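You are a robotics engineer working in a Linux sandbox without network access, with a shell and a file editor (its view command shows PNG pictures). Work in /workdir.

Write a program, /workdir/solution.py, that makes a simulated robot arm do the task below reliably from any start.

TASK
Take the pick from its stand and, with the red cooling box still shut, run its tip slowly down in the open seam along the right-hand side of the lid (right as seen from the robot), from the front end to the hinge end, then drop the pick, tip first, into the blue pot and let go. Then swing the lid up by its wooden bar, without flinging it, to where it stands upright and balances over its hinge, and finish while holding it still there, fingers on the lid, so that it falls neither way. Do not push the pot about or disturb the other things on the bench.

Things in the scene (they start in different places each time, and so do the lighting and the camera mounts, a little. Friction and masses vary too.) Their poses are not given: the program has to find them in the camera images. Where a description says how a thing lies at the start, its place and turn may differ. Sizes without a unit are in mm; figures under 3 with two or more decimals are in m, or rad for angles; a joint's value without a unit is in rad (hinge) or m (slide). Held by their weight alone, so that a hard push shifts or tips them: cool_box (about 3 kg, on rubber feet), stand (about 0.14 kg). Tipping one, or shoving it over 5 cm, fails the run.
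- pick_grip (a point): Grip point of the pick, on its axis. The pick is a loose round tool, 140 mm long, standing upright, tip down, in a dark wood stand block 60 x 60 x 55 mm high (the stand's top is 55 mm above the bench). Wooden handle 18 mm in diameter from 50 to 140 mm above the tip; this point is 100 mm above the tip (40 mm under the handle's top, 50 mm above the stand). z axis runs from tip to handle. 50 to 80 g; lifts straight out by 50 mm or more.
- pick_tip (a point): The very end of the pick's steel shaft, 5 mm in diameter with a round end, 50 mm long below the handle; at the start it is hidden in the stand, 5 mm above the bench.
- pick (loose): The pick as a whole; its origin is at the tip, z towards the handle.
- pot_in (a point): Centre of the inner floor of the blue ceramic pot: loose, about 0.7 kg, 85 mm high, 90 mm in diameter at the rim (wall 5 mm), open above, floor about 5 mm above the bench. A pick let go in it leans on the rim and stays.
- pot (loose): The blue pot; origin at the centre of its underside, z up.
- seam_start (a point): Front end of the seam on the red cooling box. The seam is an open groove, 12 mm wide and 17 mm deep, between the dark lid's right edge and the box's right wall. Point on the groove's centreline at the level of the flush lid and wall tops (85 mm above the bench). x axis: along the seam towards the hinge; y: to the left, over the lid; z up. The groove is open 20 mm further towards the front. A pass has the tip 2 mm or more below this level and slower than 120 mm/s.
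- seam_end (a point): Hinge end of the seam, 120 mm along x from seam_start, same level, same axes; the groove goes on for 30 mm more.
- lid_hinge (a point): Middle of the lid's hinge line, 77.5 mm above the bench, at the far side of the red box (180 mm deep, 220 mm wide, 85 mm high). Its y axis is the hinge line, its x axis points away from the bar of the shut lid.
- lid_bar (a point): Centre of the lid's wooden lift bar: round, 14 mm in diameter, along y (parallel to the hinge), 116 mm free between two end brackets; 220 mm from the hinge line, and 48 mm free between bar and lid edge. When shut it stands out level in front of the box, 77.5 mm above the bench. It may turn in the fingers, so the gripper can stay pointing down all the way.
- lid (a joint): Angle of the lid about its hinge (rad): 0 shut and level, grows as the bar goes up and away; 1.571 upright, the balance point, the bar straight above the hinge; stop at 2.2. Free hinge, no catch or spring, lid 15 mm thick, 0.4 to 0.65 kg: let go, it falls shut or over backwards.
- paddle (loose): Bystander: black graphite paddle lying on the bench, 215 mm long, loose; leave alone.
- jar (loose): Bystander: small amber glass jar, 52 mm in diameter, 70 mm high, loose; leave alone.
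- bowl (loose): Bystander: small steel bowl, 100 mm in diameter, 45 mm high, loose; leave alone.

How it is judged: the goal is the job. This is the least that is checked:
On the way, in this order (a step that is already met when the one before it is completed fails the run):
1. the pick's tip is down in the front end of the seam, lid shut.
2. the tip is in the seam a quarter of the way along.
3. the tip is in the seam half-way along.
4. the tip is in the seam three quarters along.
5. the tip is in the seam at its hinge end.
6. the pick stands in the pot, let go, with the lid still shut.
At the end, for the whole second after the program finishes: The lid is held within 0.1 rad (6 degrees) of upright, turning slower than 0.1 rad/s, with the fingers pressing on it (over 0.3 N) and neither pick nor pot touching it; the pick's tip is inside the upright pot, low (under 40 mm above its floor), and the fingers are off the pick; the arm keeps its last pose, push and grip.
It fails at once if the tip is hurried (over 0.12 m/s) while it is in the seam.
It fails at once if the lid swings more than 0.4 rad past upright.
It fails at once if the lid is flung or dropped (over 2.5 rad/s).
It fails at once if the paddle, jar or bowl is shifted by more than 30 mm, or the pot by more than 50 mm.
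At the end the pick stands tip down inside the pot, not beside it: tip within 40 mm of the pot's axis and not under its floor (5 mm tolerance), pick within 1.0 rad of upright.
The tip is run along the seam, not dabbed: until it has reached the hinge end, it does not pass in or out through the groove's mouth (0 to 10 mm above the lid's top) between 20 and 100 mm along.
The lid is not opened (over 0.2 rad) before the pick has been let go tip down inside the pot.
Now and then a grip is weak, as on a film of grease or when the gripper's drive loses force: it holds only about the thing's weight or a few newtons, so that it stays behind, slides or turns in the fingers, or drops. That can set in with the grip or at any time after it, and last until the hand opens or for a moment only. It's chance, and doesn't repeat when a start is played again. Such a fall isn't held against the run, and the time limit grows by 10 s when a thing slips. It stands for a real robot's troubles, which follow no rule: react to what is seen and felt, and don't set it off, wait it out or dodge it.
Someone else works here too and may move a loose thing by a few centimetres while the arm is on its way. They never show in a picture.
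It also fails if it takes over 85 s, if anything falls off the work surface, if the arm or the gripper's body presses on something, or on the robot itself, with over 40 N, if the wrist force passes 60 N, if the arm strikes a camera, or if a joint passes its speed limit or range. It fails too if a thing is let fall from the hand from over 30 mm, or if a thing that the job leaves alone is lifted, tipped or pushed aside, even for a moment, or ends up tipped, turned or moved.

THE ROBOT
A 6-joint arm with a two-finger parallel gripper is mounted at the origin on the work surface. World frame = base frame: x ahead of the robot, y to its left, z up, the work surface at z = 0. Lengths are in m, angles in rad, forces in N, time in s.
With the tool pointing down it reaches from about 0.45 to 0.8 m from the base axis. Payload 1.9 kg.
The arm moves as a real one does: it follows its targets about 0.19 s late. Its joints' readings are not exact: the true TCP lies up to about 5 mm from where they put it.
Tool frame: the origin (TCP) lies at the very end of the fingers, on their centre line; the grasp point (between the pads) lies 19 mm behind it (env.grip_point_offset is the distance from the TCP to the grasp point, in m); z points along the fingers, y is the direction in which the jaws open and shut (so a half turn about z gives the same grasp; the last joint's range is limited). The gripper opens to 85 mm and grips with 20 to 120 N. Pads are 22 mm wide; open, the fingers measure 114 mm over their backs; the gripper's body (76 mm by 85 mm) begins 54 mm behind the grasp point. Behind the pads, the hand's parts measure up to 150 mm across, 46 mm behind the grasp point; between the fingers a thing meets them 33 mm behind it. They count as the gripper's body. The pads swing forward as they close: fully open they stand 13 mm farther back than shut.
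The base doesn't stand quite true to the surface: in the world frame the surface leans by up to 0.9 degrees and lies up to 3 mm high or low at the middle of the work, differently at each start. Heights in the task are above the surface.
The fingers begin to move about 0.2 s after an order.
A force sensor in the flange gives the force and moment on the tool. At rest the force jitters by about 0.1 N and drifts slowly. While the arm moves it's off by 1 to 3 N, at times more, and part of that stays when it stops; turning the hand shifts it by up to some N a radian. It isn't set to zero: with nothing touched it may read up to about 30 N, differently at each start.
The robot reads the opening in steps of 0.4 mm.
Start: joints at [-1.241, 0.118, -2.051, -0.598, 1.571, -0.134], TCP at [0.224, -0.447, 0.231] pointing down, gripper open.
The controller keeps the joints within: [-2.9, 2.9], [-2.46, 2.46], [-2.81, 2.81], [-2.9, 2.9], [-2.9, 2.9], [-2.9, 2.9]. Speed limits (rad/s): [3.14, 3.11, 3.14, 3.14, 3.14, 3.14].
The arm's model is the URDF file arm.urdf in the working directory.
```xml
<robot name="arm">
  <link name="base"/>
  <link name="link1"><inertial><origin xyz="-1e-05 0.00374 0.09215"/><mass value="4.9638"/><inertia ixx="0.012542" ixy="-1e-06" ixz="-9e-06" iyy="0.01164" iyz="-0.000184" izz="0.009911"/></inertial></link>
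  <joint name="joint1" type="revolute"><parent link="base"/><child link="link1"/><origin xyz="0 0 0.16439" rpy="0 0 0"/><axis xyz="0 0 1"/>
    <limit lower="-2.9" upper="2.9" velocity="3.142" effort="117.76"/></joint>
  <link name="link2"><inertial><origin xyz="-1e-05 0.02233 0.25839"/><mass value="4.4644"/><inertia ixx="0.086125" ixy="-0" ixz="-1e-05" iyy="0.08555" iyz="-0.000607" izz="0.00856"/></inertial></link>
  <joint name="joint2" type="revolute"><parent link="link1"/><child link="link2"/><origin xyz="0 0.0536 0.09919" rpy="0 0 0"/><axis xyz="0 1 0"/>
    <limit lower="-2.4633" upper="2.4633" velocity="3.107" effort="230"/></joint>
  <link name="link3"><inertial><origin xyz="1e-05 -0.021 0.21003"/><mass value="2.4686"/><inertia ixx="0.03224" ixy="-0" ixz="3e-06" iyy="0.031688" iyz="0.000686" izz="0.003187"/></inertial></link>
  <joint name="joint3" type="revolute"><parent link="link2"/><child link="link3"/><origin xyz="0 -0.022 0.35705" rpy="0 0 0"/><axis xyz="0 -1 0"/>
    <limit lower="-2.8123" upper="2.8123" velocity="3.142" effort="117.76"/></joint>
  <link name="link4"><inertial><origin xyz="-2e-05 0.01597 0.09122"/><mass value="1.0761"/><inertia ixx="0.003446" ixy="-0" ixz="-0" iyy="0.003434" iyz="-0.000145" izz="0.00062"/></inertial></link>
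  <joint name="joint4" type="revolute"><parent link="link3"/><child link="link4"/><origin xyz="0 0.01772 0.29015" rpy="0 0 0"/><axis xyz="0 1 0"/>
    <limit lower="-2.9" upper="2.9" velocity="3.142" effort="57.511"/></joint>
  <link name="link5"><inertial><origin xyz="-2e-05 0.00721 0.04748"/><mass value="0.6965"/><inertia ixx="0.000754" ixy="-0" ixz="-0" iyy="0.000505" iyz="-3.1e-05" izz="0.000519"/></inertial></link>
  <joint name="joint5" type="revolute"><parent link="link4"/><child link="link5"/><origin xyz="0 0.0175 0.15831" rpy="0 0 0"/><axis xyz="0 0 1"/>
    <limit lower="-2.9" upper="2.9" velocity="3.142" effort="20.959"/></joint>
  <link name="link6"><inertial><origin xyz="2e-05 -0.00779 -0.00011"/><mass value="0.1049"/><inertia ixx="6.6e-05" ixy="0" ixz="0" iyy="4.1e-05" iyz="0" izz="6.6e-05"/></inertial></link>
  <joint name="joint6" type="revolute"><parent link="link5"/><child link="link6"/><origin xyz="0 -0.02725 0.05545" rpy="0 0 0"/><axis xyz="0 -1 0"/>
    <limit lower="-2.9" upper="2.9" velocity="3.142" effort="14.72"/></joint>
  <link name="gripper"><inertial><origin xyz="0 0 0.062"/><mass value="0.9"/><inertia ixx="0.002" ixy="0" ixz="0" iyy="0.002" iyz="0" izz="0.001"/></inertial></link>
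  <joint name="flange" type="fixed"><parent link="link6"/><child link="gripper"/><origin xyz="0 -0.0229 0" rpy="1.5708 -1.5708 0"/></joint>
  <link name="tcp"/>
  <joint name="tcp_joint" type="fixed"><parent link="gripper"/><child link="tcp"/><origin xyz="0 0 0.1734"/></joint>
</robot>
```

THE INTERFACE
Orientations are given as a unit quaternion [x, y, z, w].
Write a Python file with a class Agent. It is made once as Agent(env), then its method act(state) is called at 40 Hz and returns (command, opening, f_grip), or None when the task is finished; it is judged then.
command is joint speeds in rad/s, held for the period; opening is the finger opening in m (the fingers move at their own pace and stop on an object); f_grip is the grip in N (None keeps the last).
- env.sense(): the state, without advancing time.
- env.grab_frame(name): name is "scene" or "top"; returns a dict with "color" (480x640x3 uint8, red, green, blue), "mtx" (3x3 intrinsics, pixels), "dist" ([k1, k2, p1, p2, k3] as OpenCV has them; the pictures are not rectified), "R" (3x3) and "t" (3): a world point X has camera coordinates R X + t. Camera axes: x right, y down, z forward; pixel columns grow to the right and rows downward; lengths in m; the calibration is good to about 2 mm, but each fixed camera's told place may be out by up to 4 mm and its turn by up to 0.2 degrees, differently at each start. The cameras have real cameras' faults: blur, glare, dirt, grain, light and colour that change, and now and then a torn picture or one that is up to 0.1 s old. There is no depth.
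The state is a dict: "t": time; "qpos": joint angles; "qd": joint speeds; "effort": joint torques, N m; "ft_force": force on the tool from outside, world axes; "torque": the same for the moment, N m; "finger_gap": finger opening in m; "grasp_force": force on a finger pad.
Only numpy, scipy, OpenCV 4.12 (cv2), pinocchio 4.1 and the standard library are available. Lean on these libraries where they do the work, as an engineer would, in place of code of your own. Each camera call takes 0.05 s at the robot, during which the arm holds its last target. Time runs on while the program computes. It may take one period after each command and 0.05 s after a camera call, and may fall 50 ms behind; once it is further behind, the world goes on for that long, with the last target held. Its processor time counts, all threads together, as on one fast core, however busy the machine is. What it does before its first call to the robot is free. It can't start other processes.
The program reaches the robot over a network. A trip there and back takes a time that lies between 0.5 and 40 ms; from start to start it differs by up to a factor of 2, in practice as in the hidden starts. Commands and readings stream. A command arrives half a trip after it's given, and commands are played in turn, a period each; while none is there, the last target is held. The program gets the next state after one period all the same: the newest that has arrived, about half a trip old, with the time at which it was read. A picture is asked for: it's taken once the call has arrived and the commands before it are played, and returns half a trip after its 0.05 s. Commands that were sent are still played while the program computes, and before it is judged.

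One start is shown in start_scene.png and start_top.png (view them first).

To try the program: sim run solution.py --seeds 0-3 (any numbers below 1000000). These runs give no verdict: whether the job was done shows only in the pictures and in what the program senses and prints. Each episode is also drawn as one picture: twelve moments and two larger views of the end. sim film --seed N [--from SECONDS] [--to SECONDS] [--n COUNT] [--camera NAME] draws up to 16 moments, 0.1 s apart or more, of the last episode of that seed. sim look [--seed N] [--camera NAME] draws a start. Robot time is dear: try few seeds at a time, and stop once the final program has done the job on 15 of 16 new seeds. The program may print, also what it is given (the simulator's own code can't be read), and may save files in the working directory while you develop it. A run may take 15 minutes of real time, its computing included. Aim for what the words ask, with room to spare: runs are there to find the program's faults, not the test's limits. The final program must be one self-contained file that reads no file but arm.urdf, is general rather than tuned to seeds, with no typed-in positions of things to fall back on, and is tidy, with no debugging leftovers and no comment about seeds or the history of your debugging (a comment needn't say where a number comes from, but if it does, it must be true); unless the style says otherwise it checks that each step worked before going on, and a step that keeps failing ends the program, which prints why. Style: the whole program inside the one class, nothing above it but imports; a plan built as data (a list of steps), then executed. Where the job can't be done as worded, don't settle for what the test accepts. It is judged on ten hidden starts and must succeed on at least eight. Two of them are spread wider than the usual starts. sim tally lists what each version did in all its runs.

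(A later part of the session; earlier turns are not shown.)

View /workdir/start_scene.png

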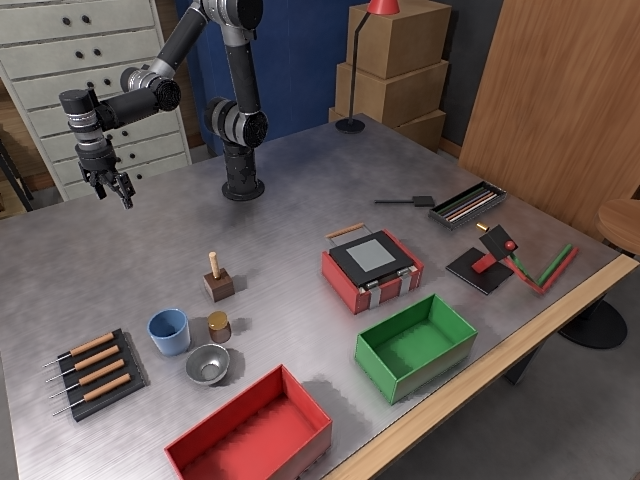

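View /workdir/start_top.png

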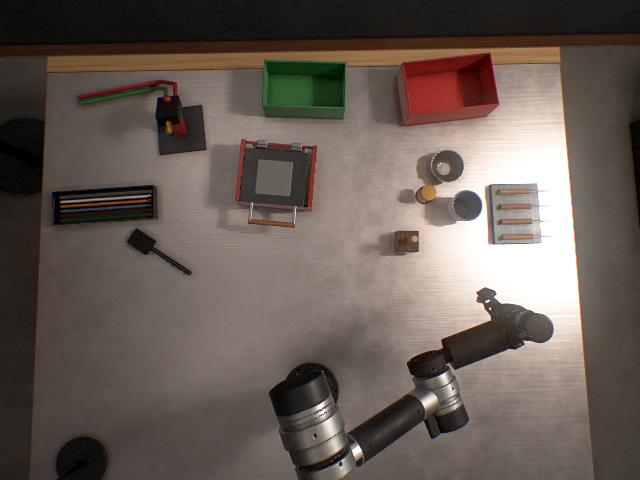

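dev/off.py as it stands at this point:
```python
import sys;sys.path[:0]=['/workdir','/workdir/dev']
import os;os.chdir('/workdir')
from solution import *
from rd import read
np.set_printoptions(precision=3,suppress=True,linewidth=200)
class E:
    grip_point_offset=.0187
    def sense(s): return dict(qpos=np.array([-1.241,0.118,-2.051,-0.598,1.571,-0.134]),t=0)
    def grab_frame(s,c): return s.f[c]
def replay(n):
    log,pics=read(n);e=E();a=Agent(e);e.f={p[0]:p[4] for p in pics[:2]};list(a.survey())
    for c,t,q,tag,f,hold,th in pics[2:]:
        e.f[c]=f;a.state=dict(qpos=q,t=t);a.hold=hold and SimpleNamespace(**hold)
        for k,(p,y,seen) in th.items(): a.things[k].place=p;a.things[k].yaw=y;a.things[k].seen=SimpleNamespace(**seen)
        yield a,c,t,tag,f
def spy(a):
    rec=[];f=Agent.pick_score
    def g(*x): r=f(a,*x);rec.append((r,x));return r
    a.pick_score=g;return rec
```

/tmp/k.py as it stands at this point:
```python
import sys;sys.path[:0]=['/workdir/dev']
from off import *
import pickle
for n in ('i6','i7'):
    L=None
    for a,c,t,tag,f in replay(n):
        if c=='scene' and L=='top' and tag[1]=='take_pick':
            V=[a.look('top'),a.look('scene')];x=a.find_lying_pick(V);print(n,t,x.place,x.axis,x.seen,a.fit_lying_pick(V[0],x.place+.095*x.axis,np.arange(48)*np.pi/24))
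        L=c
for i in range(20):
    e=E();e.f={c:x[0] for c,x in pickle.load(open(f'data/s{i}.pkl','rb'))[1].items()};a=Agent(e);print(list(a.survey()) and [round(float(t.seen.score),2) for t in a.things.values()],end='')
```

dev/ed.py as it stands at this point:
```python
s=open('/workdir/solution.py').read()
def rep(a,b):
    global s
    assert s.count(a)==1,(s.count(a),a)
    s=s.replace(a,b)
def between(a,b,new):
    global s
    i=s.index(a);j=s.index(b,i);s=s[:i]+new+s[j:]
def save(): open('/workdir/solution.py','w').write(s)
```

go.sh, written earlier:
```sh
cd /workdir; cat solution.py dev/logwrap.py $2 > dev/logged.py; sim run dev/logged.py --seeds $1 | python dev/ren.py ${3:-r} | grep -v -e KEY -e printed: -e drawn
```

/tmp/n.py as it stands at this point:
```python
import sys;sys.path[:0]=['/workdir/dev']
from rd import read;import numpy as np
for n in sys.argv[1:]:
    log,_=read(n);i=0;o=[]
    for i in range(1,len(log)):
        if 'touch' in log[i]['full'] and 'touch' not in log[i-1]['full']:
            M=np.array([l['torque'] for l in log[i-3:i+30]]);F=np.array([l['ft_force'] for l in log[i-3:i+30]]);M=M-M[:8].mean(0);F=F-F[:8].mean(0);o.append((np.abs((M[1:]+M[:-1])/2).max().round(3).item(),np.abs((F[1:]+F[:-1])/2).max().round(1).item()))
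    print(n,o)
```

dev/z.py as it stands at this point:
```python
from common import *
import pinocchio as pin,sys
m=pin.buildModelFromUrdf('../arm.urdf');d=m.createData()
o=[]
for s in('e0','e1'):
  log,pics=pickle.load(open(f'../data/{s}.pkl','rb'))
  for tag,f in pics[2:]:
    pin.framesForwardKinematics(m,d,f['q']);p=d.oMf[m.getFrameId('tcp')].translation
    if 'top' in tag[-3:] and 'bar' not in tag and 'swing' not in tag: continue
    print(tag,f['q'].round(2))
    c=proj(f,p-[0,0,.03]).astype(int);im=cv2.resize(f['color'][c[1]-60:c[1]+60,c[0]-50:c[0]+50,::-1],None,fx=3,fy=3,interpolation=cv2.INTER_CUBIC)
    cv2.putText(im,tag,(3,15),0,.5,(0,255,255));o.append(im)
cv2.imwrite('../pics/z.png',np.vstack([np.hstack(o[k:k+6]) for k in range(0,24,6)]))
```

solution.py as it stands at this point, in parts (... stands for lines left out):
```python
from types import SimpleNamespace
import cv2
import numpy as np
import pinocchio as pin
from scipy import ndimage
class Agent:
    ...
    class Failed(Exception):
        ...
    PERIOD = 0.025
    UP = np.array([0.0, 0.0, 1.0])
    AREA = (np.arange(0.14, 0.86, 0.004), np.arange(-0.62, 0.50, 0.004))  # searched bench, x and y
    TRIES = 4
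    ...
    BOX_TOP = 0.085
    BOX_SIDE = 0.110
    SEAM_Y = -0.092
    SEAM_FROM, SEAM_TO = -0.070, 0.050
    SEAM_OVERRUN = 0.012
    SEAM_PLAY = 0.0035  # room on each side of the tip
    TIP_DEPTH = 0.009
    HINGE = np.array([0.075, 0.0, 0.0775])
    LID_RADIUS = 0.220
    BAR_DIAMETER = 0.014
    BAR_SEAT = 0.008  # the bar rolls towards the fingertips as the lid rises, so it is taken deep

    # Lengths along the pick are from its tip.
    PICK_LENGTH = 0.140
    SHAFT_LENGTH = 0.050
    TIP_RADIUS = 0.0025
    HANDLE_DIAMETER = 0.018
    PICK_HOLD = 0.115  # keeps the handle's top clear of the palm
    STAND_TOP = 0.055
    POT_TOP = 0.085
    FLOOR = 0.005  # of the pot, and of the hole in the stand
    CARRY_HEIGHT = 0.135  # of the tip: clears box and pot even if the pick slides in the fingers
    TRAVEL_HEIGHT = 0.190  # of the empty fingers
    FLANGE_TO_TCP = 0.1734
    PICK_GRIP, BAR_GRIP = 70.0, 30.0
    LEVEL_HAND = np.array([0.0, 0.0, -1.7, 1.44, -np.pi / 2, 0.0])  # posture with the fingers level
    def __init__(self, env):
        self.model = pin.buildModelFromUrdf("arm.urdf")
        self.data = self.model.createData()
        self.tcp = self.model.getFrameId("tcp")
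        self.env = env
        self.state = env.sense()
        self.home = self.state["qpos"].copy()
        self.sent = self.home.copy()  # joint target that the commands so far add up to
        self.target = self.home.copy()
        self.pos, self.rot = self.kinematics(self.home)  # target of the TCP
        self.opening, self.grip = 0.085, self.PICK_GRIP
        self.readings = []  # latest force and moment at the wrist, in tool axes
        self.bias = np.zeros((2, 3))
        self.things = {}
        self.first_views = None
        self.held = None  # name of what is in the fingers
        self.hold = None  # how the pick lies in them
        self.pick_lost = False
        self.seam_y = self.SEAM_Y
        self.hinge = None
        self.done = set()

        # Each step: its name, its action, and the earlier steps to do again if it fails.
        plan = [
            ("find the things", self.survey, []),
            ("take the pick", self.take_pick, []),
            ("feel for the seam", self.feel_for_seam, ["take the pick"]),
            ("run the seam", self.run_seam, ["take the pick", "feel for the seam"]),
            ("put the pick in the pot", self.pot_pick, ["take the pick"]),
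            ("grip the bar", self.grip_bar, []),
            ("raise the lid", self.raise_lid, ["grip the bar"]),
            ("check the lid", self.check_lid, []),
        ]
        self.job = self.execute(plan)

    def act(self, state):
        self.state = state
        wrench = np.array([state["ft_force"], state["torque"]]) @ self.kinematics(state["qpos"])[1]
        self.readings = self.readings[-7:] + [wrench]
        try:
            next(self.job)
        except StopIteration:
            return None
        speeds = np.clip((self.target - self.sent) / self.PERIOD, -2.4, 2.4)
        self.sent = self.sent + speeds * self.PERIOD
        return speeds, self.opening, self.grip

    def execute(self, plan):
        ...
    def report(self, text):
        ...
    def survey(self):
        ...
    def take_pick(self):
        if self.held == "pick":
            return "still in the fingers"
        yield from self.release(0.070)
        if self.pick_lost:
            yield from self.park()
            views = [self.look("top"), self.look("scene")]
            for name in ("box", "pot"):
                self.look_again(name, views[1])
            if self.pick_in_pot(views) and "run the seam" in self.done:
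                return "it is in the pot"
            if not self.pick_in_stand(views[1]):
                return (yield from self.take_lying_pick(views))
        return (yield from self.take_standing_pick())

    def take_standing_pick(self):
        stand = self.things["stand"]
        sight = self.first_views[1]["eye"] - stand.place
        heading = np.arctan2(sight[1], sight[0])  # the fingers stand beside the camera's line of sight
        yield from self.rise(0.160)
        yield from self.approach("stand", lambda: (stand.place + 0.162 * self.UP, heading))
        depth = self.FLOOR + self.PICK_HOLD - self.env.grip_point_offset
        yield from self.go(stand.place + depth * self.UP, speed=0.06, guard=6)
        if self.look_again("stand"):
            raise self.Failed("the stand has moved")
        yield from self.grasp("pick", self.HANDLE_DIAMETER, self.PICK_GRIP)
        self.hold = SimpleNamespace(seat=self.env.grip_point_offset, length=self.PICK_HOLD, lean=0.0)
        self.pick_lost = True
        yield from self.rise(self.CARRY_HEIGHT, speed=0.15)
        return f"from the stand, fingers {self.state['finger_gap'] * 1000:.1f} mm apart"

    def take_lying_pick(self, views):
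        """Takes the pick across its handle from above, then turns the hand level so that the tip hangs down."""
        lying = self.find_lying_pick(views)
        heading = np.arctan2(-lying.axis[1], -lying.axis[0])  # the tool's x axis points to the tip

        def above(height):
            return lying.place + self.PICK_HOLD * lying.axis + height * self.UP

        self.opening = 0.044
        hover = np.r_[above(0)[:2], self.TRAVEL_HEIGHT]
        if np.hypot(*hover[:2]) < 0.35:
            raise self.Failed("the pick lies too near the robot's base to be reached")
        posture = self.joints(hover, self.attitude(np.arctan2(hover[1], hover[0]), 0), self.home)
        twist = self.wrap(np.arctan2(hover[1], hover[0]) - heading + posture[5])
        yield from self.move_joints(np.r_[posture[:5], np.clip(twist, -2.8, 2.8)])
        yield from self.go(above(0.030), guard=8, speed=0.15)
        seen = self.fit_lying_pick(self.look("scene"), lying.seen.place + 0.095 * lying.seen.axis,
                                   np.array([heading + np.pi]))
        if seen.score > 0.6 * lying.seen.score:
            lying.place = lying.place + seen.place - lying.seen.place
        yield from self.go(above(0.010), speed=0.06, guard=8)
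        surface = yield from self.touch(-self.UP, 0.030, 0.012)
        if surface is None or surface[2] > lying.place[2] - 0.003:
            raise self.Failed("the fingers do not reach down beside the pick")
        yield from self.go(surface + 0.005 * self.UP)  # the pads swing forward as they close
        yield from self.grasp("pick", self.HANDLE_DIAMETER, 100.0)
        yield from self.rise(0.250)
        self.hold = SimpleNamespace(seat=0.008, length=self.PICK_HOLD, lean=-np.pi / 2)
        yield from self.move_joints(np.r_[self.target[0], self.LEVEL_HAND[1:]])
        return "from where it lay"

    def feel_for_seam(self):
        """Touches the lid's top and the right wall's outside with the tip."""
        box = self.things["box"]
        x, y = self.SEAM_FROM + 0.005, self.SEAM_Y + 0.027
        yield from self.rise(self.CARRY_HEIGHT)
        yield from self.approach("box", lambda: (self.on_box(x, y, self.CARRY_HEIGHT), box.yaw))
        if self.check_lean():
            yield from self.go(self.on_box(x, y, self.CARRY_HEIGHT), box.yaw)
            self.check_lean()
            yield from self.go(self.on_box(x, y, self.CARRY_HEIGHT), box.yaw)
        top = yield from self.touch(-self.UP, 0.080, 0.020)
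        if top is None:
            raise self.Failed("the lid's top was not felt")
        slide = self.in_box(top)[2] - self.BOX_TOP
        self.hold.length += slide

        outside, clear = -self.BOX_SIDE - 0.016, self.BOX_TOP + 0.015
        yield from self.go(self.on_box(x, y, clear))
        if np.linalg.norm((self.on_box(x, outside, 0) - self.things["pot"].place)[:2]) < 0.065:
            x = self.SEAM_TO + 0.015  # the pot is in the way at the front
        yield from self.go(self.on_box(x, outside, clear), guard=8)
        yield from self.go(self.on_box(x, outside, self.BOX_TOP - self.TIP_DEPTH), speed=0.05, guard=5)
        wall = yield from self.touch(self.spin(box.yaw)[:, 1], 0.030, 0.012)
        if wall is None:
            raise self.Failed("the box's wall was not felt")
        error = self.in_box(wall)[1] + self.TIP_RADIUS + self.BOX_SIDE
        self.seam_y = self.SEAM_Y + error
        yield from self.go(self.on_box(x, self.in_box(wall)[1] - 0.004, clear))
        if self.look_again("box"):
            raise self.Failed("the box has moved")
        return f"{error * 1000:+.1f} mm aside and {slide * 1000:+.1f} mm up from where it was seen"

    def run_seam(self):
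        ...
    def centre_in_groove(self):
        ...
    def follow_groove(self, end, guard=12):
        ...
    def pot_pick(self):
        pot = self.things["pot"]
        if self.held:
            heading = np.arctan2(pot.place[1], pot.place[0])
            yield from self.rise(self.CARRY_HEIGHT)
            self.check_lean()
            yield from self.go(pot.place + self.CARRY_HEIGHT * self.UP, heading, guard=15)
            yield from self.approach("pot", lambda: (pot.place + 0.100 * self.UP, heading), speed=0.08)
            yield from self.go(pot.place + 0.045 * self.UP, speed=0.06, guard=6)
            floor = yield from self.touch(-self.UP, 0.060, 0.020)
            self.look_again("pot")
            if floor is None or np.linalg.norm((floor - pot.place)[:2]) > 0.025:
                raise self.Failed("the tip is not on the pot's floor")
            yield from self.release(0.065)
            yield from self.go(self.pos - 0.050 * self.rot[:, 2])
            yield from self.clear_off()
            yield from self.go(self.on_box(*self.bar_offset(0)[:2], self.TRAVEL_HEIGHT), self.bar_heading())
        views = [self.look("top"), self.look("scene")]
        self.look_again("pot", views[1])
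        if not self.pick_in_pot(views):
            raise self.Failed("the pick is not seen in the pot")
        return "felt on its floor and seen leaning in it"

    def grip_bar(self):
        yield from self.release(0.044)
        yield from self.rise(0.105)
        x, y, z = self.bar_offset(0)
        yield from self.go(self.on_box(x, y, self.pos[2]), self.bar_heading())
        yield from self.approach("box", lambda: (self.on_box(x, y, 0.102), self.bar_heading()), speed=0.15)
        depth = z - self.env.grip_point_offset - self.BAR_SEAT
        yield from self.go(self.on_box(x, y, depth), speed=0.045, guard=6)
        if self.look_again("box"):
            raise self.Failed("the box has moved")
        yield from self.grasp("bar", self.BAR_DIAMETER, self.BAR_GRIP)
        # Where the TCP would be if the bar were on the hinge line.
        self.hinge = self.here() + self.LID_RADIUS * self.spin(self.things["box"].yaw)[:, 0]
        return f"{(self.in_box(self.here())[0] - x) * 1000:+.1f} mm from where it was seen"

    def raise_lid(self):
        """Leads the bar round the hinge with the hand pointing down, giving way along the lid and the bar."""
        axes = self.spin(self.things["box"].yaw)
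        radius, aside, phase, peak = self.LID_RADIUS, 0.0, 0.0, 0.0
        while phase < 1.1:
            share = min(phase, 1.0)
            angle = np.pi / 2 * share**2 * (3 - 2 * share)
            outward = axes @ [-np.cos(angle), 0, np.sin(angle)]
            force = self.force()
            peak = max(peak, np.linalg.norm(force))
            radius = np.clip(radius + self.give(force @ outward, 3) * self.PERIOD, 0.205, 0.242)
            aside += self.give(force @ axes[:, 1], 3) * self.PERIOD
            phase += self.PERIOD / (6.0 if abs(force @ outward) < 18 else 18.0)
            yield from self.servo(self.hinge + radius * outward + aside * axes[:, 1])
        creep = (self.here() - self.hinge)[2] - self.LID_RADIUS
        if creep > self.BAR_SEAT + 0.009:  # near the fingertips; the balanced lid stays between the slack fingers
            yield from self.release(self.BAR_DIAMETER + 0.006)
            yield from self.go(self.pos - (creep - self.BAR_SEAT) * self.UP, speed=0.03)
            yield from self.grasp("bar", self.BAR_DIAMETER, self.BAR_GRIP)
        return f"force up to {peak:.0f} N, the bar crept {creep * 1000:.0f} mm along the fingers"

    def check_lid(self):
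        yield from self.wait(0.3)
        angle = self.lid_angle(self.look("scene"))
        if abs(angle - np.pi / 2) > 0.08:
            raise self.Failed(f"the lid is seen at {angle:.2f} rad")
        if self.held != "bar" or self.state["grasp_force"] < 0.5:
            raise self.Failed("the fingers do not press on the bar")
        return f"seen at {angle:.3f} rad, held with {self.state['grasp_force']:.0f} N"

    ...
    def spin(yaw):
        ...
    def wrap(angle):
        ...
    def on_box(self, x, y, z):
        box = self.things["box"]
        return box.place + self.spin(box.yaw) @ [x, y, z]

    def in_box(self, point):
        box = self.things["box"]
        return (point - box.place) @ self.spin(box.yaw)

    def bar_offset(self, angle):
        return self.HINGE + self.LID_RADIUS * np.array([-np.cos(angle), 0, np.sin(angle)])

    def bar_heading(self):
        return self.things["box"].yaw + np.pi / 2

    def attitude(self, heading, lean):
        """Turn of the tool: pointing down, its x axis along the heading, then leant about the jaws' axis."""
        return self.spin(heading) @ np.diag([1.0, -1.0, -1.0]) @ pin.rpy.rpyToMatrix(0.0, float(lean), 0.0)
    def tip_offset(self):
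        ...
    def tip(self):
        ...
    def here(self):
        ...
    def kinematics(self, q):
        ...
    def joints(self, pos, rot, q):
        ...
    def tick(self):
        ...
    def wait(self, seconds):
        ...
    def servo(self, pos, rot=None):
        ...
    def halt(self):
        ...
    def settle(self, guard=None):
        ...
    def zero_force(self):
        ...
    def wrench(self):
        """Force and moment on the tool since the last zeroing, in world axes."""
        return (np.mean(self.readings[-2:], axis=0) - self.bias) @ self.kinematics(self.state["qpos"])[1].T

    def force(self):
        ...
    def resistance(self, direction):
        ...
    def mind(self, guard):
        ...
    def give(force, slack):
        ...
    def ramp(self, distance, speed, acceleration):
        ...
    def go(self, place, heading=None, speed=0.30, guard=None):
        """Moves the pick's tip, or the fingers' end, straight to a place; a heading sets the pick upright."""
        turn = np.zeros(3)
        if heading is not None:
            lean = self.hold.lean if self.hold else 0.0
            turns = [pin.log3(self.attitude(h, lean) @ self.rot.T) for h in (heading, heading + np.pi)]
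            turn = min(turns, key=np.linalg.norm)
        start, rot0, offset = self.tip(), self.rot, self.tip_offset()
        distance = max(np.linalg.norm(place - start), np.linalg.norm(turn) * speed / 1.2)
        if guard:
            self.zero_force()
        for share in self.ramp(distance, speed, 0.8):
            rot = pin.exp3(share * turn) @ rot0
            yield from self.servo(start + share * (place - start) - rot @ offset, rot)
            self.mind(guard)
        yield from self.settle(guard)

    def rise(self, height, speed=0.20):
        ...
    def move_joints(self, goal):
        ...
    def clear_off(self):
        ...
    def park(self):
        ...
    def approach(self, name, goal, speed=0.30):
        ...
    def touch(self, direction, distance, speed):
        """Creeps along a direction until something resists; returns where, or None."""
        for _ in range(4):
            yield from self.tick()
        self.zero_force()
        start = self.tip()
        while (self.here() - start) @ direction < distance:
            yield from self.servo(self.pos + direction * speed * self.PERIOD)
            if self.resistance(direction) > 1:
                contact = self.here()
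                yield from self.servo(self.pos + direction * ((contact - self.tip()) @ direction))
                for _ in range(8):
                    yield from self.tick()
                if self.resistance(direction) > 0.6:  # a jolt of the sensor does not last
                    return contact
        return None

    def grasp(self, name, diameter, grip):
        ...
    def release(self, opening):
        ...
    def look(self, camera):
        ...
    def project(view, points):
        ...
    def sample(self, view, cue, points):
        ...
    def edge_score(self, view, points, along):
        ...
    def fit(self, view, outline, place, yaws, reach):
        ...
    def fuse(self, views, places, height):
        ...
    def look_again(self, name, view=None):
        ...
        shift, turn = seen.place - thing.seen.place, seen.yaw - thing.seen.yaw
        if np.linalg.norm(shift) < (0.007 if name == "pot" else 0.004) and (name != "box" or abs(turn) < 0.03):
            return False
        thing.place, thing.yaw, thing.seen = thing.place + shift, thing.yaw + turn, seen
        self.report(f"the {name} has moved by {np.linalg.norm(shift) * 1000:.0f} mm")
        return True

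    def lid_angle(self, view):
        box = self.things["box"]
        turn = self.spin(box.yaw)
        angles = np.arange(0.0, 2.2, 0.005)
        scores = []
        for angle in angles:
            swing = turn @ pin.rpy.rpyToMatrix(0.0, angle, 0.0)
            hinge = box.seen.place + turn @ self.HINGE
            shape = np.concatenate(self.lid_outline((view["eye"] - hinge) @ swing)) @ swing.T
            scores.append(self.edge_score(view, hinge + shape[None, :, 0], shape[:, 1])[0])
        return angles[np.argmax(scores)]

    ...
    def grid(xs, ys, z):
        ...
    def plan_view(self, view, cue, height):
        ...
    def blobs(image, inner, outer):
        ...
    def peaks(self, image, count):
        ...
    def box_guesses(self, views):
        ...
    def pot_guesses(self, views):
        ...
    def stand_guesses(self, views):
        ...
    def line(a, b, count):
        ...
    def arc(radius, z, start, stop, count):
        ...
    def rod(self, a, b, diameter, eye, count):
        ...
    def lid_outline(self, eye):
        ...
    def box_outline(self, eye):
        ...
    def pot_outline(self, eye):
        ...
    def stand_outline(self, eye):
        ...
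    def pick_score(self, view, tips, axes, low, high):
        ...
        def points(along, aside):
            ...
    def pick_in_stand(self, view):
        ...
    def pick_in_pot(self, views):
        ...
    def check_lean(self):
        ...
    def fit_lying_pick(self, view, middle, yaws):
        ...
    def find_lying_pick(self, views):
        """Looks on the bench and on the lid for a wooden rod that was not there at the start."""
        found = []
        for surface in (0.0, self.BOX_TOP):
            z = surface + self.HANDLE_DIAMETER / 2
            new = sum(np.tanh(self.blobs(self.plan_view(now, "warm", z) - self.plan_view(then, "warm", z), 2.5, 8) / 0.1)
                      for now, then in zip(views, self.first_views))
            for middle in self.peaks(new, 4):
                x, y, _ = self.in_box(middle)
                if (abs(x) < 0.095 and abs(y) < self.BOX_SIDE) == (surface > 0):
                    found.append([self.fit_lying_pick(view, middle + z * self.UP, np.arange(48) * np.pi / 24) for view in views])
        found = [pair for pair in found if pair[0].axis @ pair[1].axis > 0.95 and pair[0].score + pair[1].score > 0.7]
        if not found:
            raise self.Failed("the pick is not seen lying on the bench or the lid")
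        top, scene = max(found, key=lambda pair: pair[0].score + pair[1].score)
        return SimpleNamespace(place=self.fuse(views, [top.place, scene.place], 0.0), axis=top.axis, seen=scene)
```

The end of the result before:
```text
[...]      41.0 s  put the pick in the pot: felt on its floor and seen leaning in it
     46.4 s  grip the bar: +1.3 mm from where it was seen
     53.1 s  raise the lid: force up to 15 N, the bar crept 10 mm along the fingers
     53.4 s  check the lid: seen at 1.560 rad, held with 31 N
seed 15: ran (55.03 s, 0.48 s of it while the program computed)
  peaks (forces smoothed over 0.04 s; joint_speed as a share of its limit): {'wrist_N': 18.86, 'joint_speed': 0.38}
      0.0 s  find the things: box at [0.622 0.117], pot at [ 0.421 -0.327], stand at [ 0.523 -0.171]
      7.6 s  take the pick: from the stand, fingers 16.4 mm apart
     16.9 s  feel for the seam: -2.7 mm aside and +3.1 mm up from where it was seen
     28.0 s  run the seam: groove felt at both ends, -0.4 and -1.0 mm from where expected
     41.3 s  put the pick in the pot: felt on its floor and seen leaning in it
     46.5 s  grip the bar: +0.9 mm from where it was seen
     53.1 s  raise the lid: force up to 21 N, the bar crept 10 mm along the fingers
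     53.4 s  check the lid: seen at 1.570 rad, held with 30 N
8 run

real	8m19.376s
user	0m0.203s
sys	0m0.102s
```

```bash
cd /workdir; cat > /tmp/n.py <<'E'
import sys;sys.path[:0]=['/workdir/dev']
from off import *
a=Agent(E())
for n in sys.argv[1:]:
    log,_=read(n);t=np.array([l['t'] for l in log]);F=np.array([l['ft_force'] for l in log]);R=np.array([a.kinematics(l['qpos'])[1] for l in log]);Ft=np.einsum('nij,ni->nj',R,F)
    k=np.searchsorted(t,3.2);ang=np.linalg.norm(pin.log3(R[k]@R[0].T))
    g=[(l['grasp_force'],l['finger_gap']) for l in log if l['full'][1:2] in (['feel_for_seam'],['run_seam'])];g2=[(l['grasp_force'],l['finger_gap']) for l in log if l['full'][1:2]==['raise_lid']]
    print(n,'turn',round(ang,2),'F0',F[0].round(1),'dWorld',(F[k]-F[0]).round(1),'dTool',(Ft[k]-Ft[0]).round(1),np.min(g,0),np.max(g,0),np.min(g2,0))
E
python /tmp/n.py r{2,3,4,5,8,9,10,11,12,13,14,15}
cat > /tmp/k.py <<'E'
import sys;sys.path[:0]=['/workdir/dev']
from off import *
o=[]
for n in ('i6','i7'):
    L=None
    for a,c,t,tag,f in replay(n):
        if c=='scene' and L=='top' and tag[1]=='take_pick':
            V=[a.look('top'),a.look('scene')];x=a.find_lying_pick(V);r=[]
            for v in V:
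                y=a.fit_lying_pick(v,x.seen.place+.08*x.axis,np.arange(48)*np.pi/24);uv=a.project(v,y.place+np.outer([0,.05,.14],y.axis));c0=uv.mean(0).astype(int)
                im=cv2.resize(v['color'][c0[1]-40:c0[1]+40,c0[0]-40:c0[0]+40,::-1],None,fx=6,fy=6,interpolation=cv2.INTER_CUBIC)
                for q in uv: cv2.circle(im,tuple(((q-c0+40.5)*6).astype(int)),3,(0,255,0),-1)
                r.append(im)
            o.append(np.hstack(r));break
        L=c
cv2.imwrite('pics/z.png',np.vstack(o))
E
python /tmp/k.py
```

View /workdir/pics/z.png

```text
r2 turn 0.83 F0 [ -0.4  -3.5 -13.8] dWorld [0.1 1.5 0.2] dTool [-2.7  0.1 -0.2] [68.224  0.016] [69.482  0.016] [29.095  0.013]
r3 turn 1.03 F0 [4.6 0.  0.5] dWorld [-2.1  0.4 -0.2] dTool [0.4 3.5 0.2] [68.229  0.016] [69.64   0.016] [29.073  0.013]
r4 turn 0.61 F0 [-11.4  -1.   -3.4] dWorld [ 2.9 -2.1  0.5] dTool [-1.7 -3.8 -0.6] [68.156  0.016] [69.272  0.016] [29.067  0.013]
r5 turn 0.86 F0 [  2.2 -11.3  -2.2] dWorld [-2.8 -2.9  0.2] dTool [-8.1 10.8 -0.1] [68.178  0.016] [69.356  0.016] [28.833  0.013]
r8 turn 0.84 F0 [-0.2  0.4  8.1] dWorld [ 7.2 -0.6  0.5] dTool [ 7.3 -1.6 -0.5] [68.184  0.016] [69.479  0.016] [29.013  0.013]
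r9 turn 0.88 F0 [-5.  -3.3 -7.1] dWorld [-0.1  3.8  0. ] dTool [-5.9 -5.3 -0. ] [68.102  0.016] [69.294  0.016] [29.078  0.013]
r10 turn 0.95 F0 [ 3.3 16.7  9.7] dWorld [ 0.5 -2.9  0.2] dTool [15.  -3.8 -0.2] [68.226  0.016] [69.554  0.016] [29.063  0.013]
r11 turn 0.78 F0 [-7.5  4.8 -5.8] dWorld [2.2 0.2 0.4] dTool [ 0.9 -7.6 -0.4] [68.156  0.016] [69.218  0.016] [29.045  0.013]
r12 turn 0.83 F0 [ 4.  12.5 -3.2] dWorld [ 0.7 -1.5 -0.1] dTool [10.8 -2.7  0. ] [68.15   0.016] [69.355  0.016] [29.064  0.013]
r13 turn 0.65 F0 [-2.5 22.   6.2] dWorld [ 0.7 -2.8  0.2] dTool [10.7 -8.8 -0.2] [68.141  0.016] [69.337  0.016] [29.088  0.013]
r14 turn 0.6 F0 [ 6.2  4.7 -2.6] dWorld [ 0.3 -0.  -0. ] dTool [4.8 0.4 0. ] [68.124  0.016] [69.378  0.016] [29.098  0.013]
r15 turn 0.63 F0 [-2.2 -2.   4.4] dWorld [-2.5  0.4  0. ] dTool [-4.2  0.7 -0. ] [68.153  0.016] [69.268  0.016] [29.098  0.013]
```

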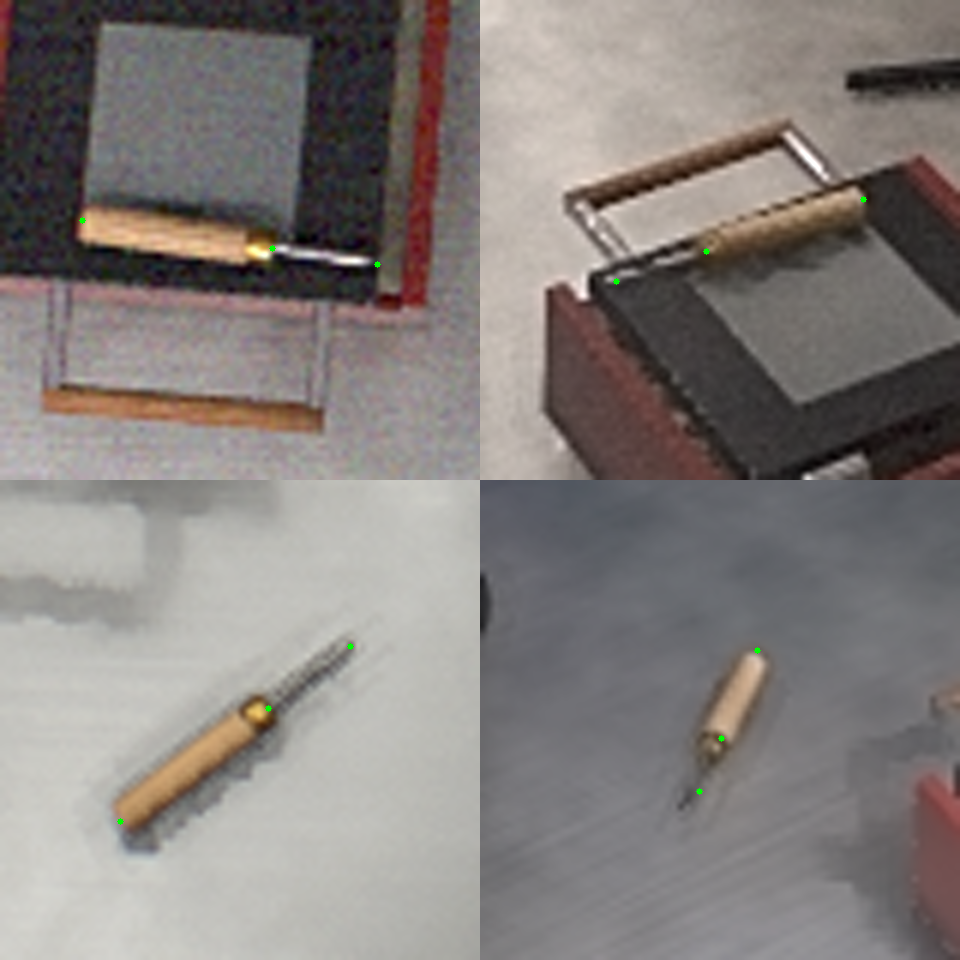

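```bash
cd /workdir/dev; python - <<'E'
from ed import *
import ed
rep("latest force and moment at the wrist, in tool axes","latest force and moment at the wrist")
rep('''        wrench = np.array([state["ft_force"], state["torque"]]) @ self.kinematics(state["qpos"])[1]
        self.readings = self.readings[-7:] + [wrench]
''','''        self.readings = self.readings[-7:] + [np.array([state["ft_force"], state["torque"]])]
''')
rep('''zeroing, in world axes."""
        return (np.mean(self.readings[-2:], axis=0) - self.bias) @ self.kinematics(self.state["qpos"])[1].T
''','''zeroing."""
        return np.mean(self.readings[-2:], axis=0) - self.bias
''')
rep('''            self.zero_force()
        for share in self.ramp(distance''','''            self.zero_force()
            guard += 12 * np.linalg.norm(turn)  # turning the hand shifts the sensor's reading
        for share in self.ramp(distance''')
rep('''        """Moves the pick's tip, or the fingers' end, straight to a place; a heading sets the pick upright."""''',
'''        """Moves the pick's tip, or the fingers' end, straight to a place; fails on a force above the guard.

        With a heading the hand also turns to it, by the shorter way round, and sets the pick upright.
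        """''')
ed.s=ed.s.replace('pick_lost','pick_taken')
rep("        self.pick_taken = False\n","        self.pick_taken = False  # once it has been, it may be anywhere\n")
rep("        self.hinge = None\n","        self.swing = None  # how far the lid has been led\n")
rep('''            lying.place = lying.place + seen.place - lying.seen.place
''','''            shift = seen.place - lying.seen.place
            lying.place = lying.place + shift - (shift @ lying.axis) * lying.axis  # it can only roll sideways
''')
rep('''        return SimpleNamespace(place=self.fuse(views, [top.place, scene.place], 0.0), axis=top.axis, seen=scene)''',
'''        abreast = scene.place + ((top.place - scene.place) @ top.axis) * top.axis  # its length shows best from above
        return SimpleNamespace(place=self.fuse(views, [top.place, abreast], 0.0), axis=top.axis, seen=scene)''')
between('    def feel_for_seam','        yield from self.go(self.on_box(x, outside, clear), guard=8)','''    def feel_for_seam(self):
        """Touches the lid's top and the right wall's outside with the tip."""
        box = self.things["box"]
        clear = self.BOX_TOP + 0.015

        def over_lid():
            return self.on_box(self.SEAM_FROM + 0.015, self.SEAM_Y + 0.045, self.CARRY_HEIGHT), box.yaw

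        yield from self.rise(clear, speed=0.05)  # on a second try the tip may be in the groove
        yield from self.rise(self.CARRY_HEIGHT)
        yield from self.approach("box", over_lid)
        for _ in range(2):
            if not self.check_lean():
                break
            yield from self.go(*over_lid())
        top = yield from self.touch(-self.UP, 0.080, 0.020)
        self.expect_unmoved("box")
        if top is None:
            raise self.Failed("the lid's top was not felt")
        slide = self.in_box(top)[2] - self.BOX_TOP
        self.hold.length += slide
        yield from self.rise(clear)

        x, outside = self.SEAM_FROM + 0.005, -self.BOX_SIDE - 0.016
        if np.linalg.norm((self.on_box(x, outside, 0) - self.things["pot"].place)[:2]) < 0.065:
            x = self.SEAM_TO + 0.015  # the pot is in the way at the front
''')
rep('''        if self.look_again("box"):
            raise self.Failed("the box has moved")
        return f"{error''','''        self.expect_unmoved("box")
        return f"{error''')
rep('''        if self.look_again("box"):
            raise self.Failed("the box has moved")
''','''        self.expect_unmoved("box")
''')
rep('''        if self.look_again("stand"):
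            raise self.Failed("the stand has moved")
''','''        self.expect_unmoved("stand")
''')
rep('''    def lid_angle(''','''    def expect_unmoved(self, name):
        if self.look_again(name):
            raise self.Failed(f"the {name} is no longer where it was")

    def lid_angle(''')
rep('''    def grip_bar(self):
''','''    def grip_bar(self):
        if self.held == "bar":
            return "still in the fingers"
''')
between('        # Where the TCP would be','    def check_lid','''        # Where the TCP would be if the bar were on the hinge line.
        centre = self.here() + self.LID_RADIUS * self.spin(self.things["box"].yaw)[:, 0]
        self.swing = SimpleNamespace(centre=centre, radius=self.LID_RADIUS, phase=0.0)
        return f"{(self.in_box(self.here())[0] - x) * 1000:+.1f} mm from where it was seen"

    def raise_lid(self):
        """Leads the bar round the hinge with the hand pointing down, giving way along the lid and the bar."""
        axes, swing = self.spin(self.things["box"].yaw), self.swing
        peak = 0.0
        while swing.phase < 1.1:  # the last tenth lets the forces die down
            share = min(swing.phase, 1.0)
            angle = np.pi / 2 * share**2 * (3 - 2 * share)
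            outward = axes @ [-np.cos(angle), 0, np.sin(angle)]
            force = self.force()
            peak = max(peak, np.linalg.norm(force))
            swing.radius = np.clip(swing.radius + self.give(force @ outward, 3) * self.PERIOD, 0.205, 0.242)
            swing.centre = swing.centre + axes[:, 1] * self.give(force @ axes[:, 1], 3) * self.PERIOD
            yield from self.servo(swing.centre + swing.radius * outward)
            swing.phase += self.PERIOD / (6.0 if abs(force @ outward) < 18 else 18.0)
        creep = (self.here() - swing.centre)[2] - self.LID_RADIUS
        if creep > self.BAR_SEAT + 0.009 or self.state["grasp_force"] < 0.5 * self.BAR_GRIP:
            self.report("taking a fresh hold of the bar")  # the balanced lid stays between the slack fingers
            yield from self.release(self.BAR_DIAMETER + 0.008)
            yield from self.go(self.pos - max(creep - self.BAR_SEAT, 0.0) * self.UP, speed=0.03)
            yield from self.grasp("bar", self.BAR_DIAMETER, self.BAR_GRIP)
        return f"force up to {peak:.0f} N, the bar crept {creep * 1000:.0f} mm along the fingers"

''')
rep('''    def bar_offset(self, angle):
        return self.HINGE + self.LID_RADIUS * np.array([-np.cos(angle), 0, np.sin(angle)])

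''','')
rep('    BAR_DIAMETER','    BAR = HINGE - [LID_RADIUS, 0.0, 0.0]\n    BAR_DIAMETER')
ed.s=ed.s.replace('self.bar_offset(0)','self.BAR')
save()
E
cd ..; cat > dev/inj2.py <<'E'

Base2=Agent
class Agent(Base2):
    a=b=c=None
    def act(s,st):
        r=super().act(st)
        if r is None: return r
        n=s.tag();t=st['t']
        if s.a is None and 'take_standing_pick' in n and 'rise' in n and s.held: s.a=t;print('INJECT stay behind',t)
        if s.b is None and 'raise_lid' in n: s.b=t;print('INJECT bar stays',t)
        if s.a and t<s.a+0.6: r=(r[0],0.022,r[2])
        if s.b and t<s.b+1.35: r=(r[0],0.03,r[2])
        if s.b and t>s.b+3 and 'raise_lid' in n and s.swing.phase>1.09 and not s.c: s.c=t;s.BAR_SEAT=-0.002;print('INJECT reseat')
        return r
E
cat > dev/inj3.py <<'E'

Base2=Agent
class Agent(Base2):
    t_inj=None
    def act(s,st):
        r=super().act(st)
        if r is None: return r
        n=s.tag()
        if s.t_inj is None and 'pot_pick' in n and s.held and s.in_box(s.here())[1]<-0.115:
            s.t_inj=st['t'];print('INJECT',st['t'])
        if s.t_inj is not None and st['t']<s.t_inj+0.3: r=(r[0],0.022,r[2])
        return r
E
bash dev/go.sh 16 dev/inj2.py j;  bash dev/go.sh 18-19 dev/inj3.py j
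```

```text
seed 16: ran (72.91 s, 0.91 s of it while the program computed)
  peaks (forces smoothed over 0.04 s; joint_speed as a share of its limit): {'wrist_N': 13.88, 'joint_speed': 0.52}; upsets: ['cool_box was moved 20 mm at 17.0 s']
      0.0 s  find the things: box at [0.577 0.014], pot at [ 0.537 -0.227], stand at [ 0.427 -0.308]
    INJECT stay behind 5.6
      6.5 s  take the pick failed: the pick slipped out of the fingers
     15.8 s  take the pick: from the stand, fingers 16.4 mm apart
     17.6 s  the box has moved by 20 mm
     27.3 s  feel for the seam: -0.1 mm aside and -0.2 mm up from where it was seen
     38.2 s  run the seam: groove felt at both ends, -0.3 and -0.6 mm from where expected
     49.9 s  put the pick in the pot: felt on its floor and seen leaning in it
     55.2 s  grip the bar: +1.0 mm from where it was seen
    INJECT bar stays 55.1667
     56.9 s  raise the lid failed: the bar slipped out of the fingers
     62.0 s  grip the bar: +0.8 mm from where it was seen
    INJECT reseat
     68.7 s  taking a fresh hold of the bar
     71.0 s  raise the lid: force up to 14 N, the bar crept 8 mm along the fingers
     71.3 s  check the lid: seen at 1.565 rad, held with 29 N
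1 run
seed 18: stopped at 85.00 s: out of time (85.0 s, 4.59 s of it while the program computed)
  peaks (forces smoothed over 0.04 s; joint_speed as a share of its limit): {'wrist_N': 26.55, 'joint_speed': 0.43}; upsets: ['cool_box was moved 35 mm at 11.5 s']
      0.0 s  find the things: box at [0.553 0.112], pot at [ 0.531 -0.148], stand at [ 0.364 -0.342]
      7.1 s  take the pick: from the stand, fingers 16.4 mm apart
     12.7 s  the box has moved by 35 mm
     12.7 s  feel for the seam failed: the box is no longer where it was
     13.6 s  take the pick: still in the fingers
     24.1 s  feel for the seam: -3.6 mm aside and +1.8 mm up from where it was seen
     35.1 s  run the seam: groove felt at both ends, -0.5 and +0.1 mm from where expected
    INJECT 36.7083
     37.3 s  put the pick in the pot failed: the pick slipped out of the fingers
     49.4 s  take the pick failed: the fingers closed to 0 mm, not on the pick
     62.7 s  take the pick failed: the fingers closed to 0 mm, not on the pick
     76.2 s  take the pick failed: the fingers closed to 0 mm, not on the pick
seed 19: ran (81.58 s, 1.38 s of it while the program computed)
  peaks (forces smoothed over 0.04 s; joint_speed as a share of its limit): {'wrist_N': 30.53, 'joint_speed': 0.45}
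      0.0 s  find the things: box at [0.497 0.238], pot at [ 0.458 -0.447], stand at [ 0.38  -0.283]
      7.1 s  take the pick: from the stand, fingers 16.4 mm apart
     18.0 s  feel for the seam: +0.3 mm aside and +4.1 mm up from where it was seen
     29.3 s  run the seam: groove felt at both ends, -0.2 and -1.3 mm from where expected
    INJECT 30.8417
     31.5 s  put the pick in the pot failed: the pick slipped out of the fingers
     50.0 s  take the pick: from where it lay
     67.5 s  put the pick in the pot: felt on its floor and seen leaning in it
     73.1 s  grip the bar: +1.5 mm from where it was seen
     79.7 s  raise the lid: force up to 17 N, the bar crept 11 mm along the fingers
     80.0 s  check the lid: seen at 1.555 rad, held with 31 N
2 run
```

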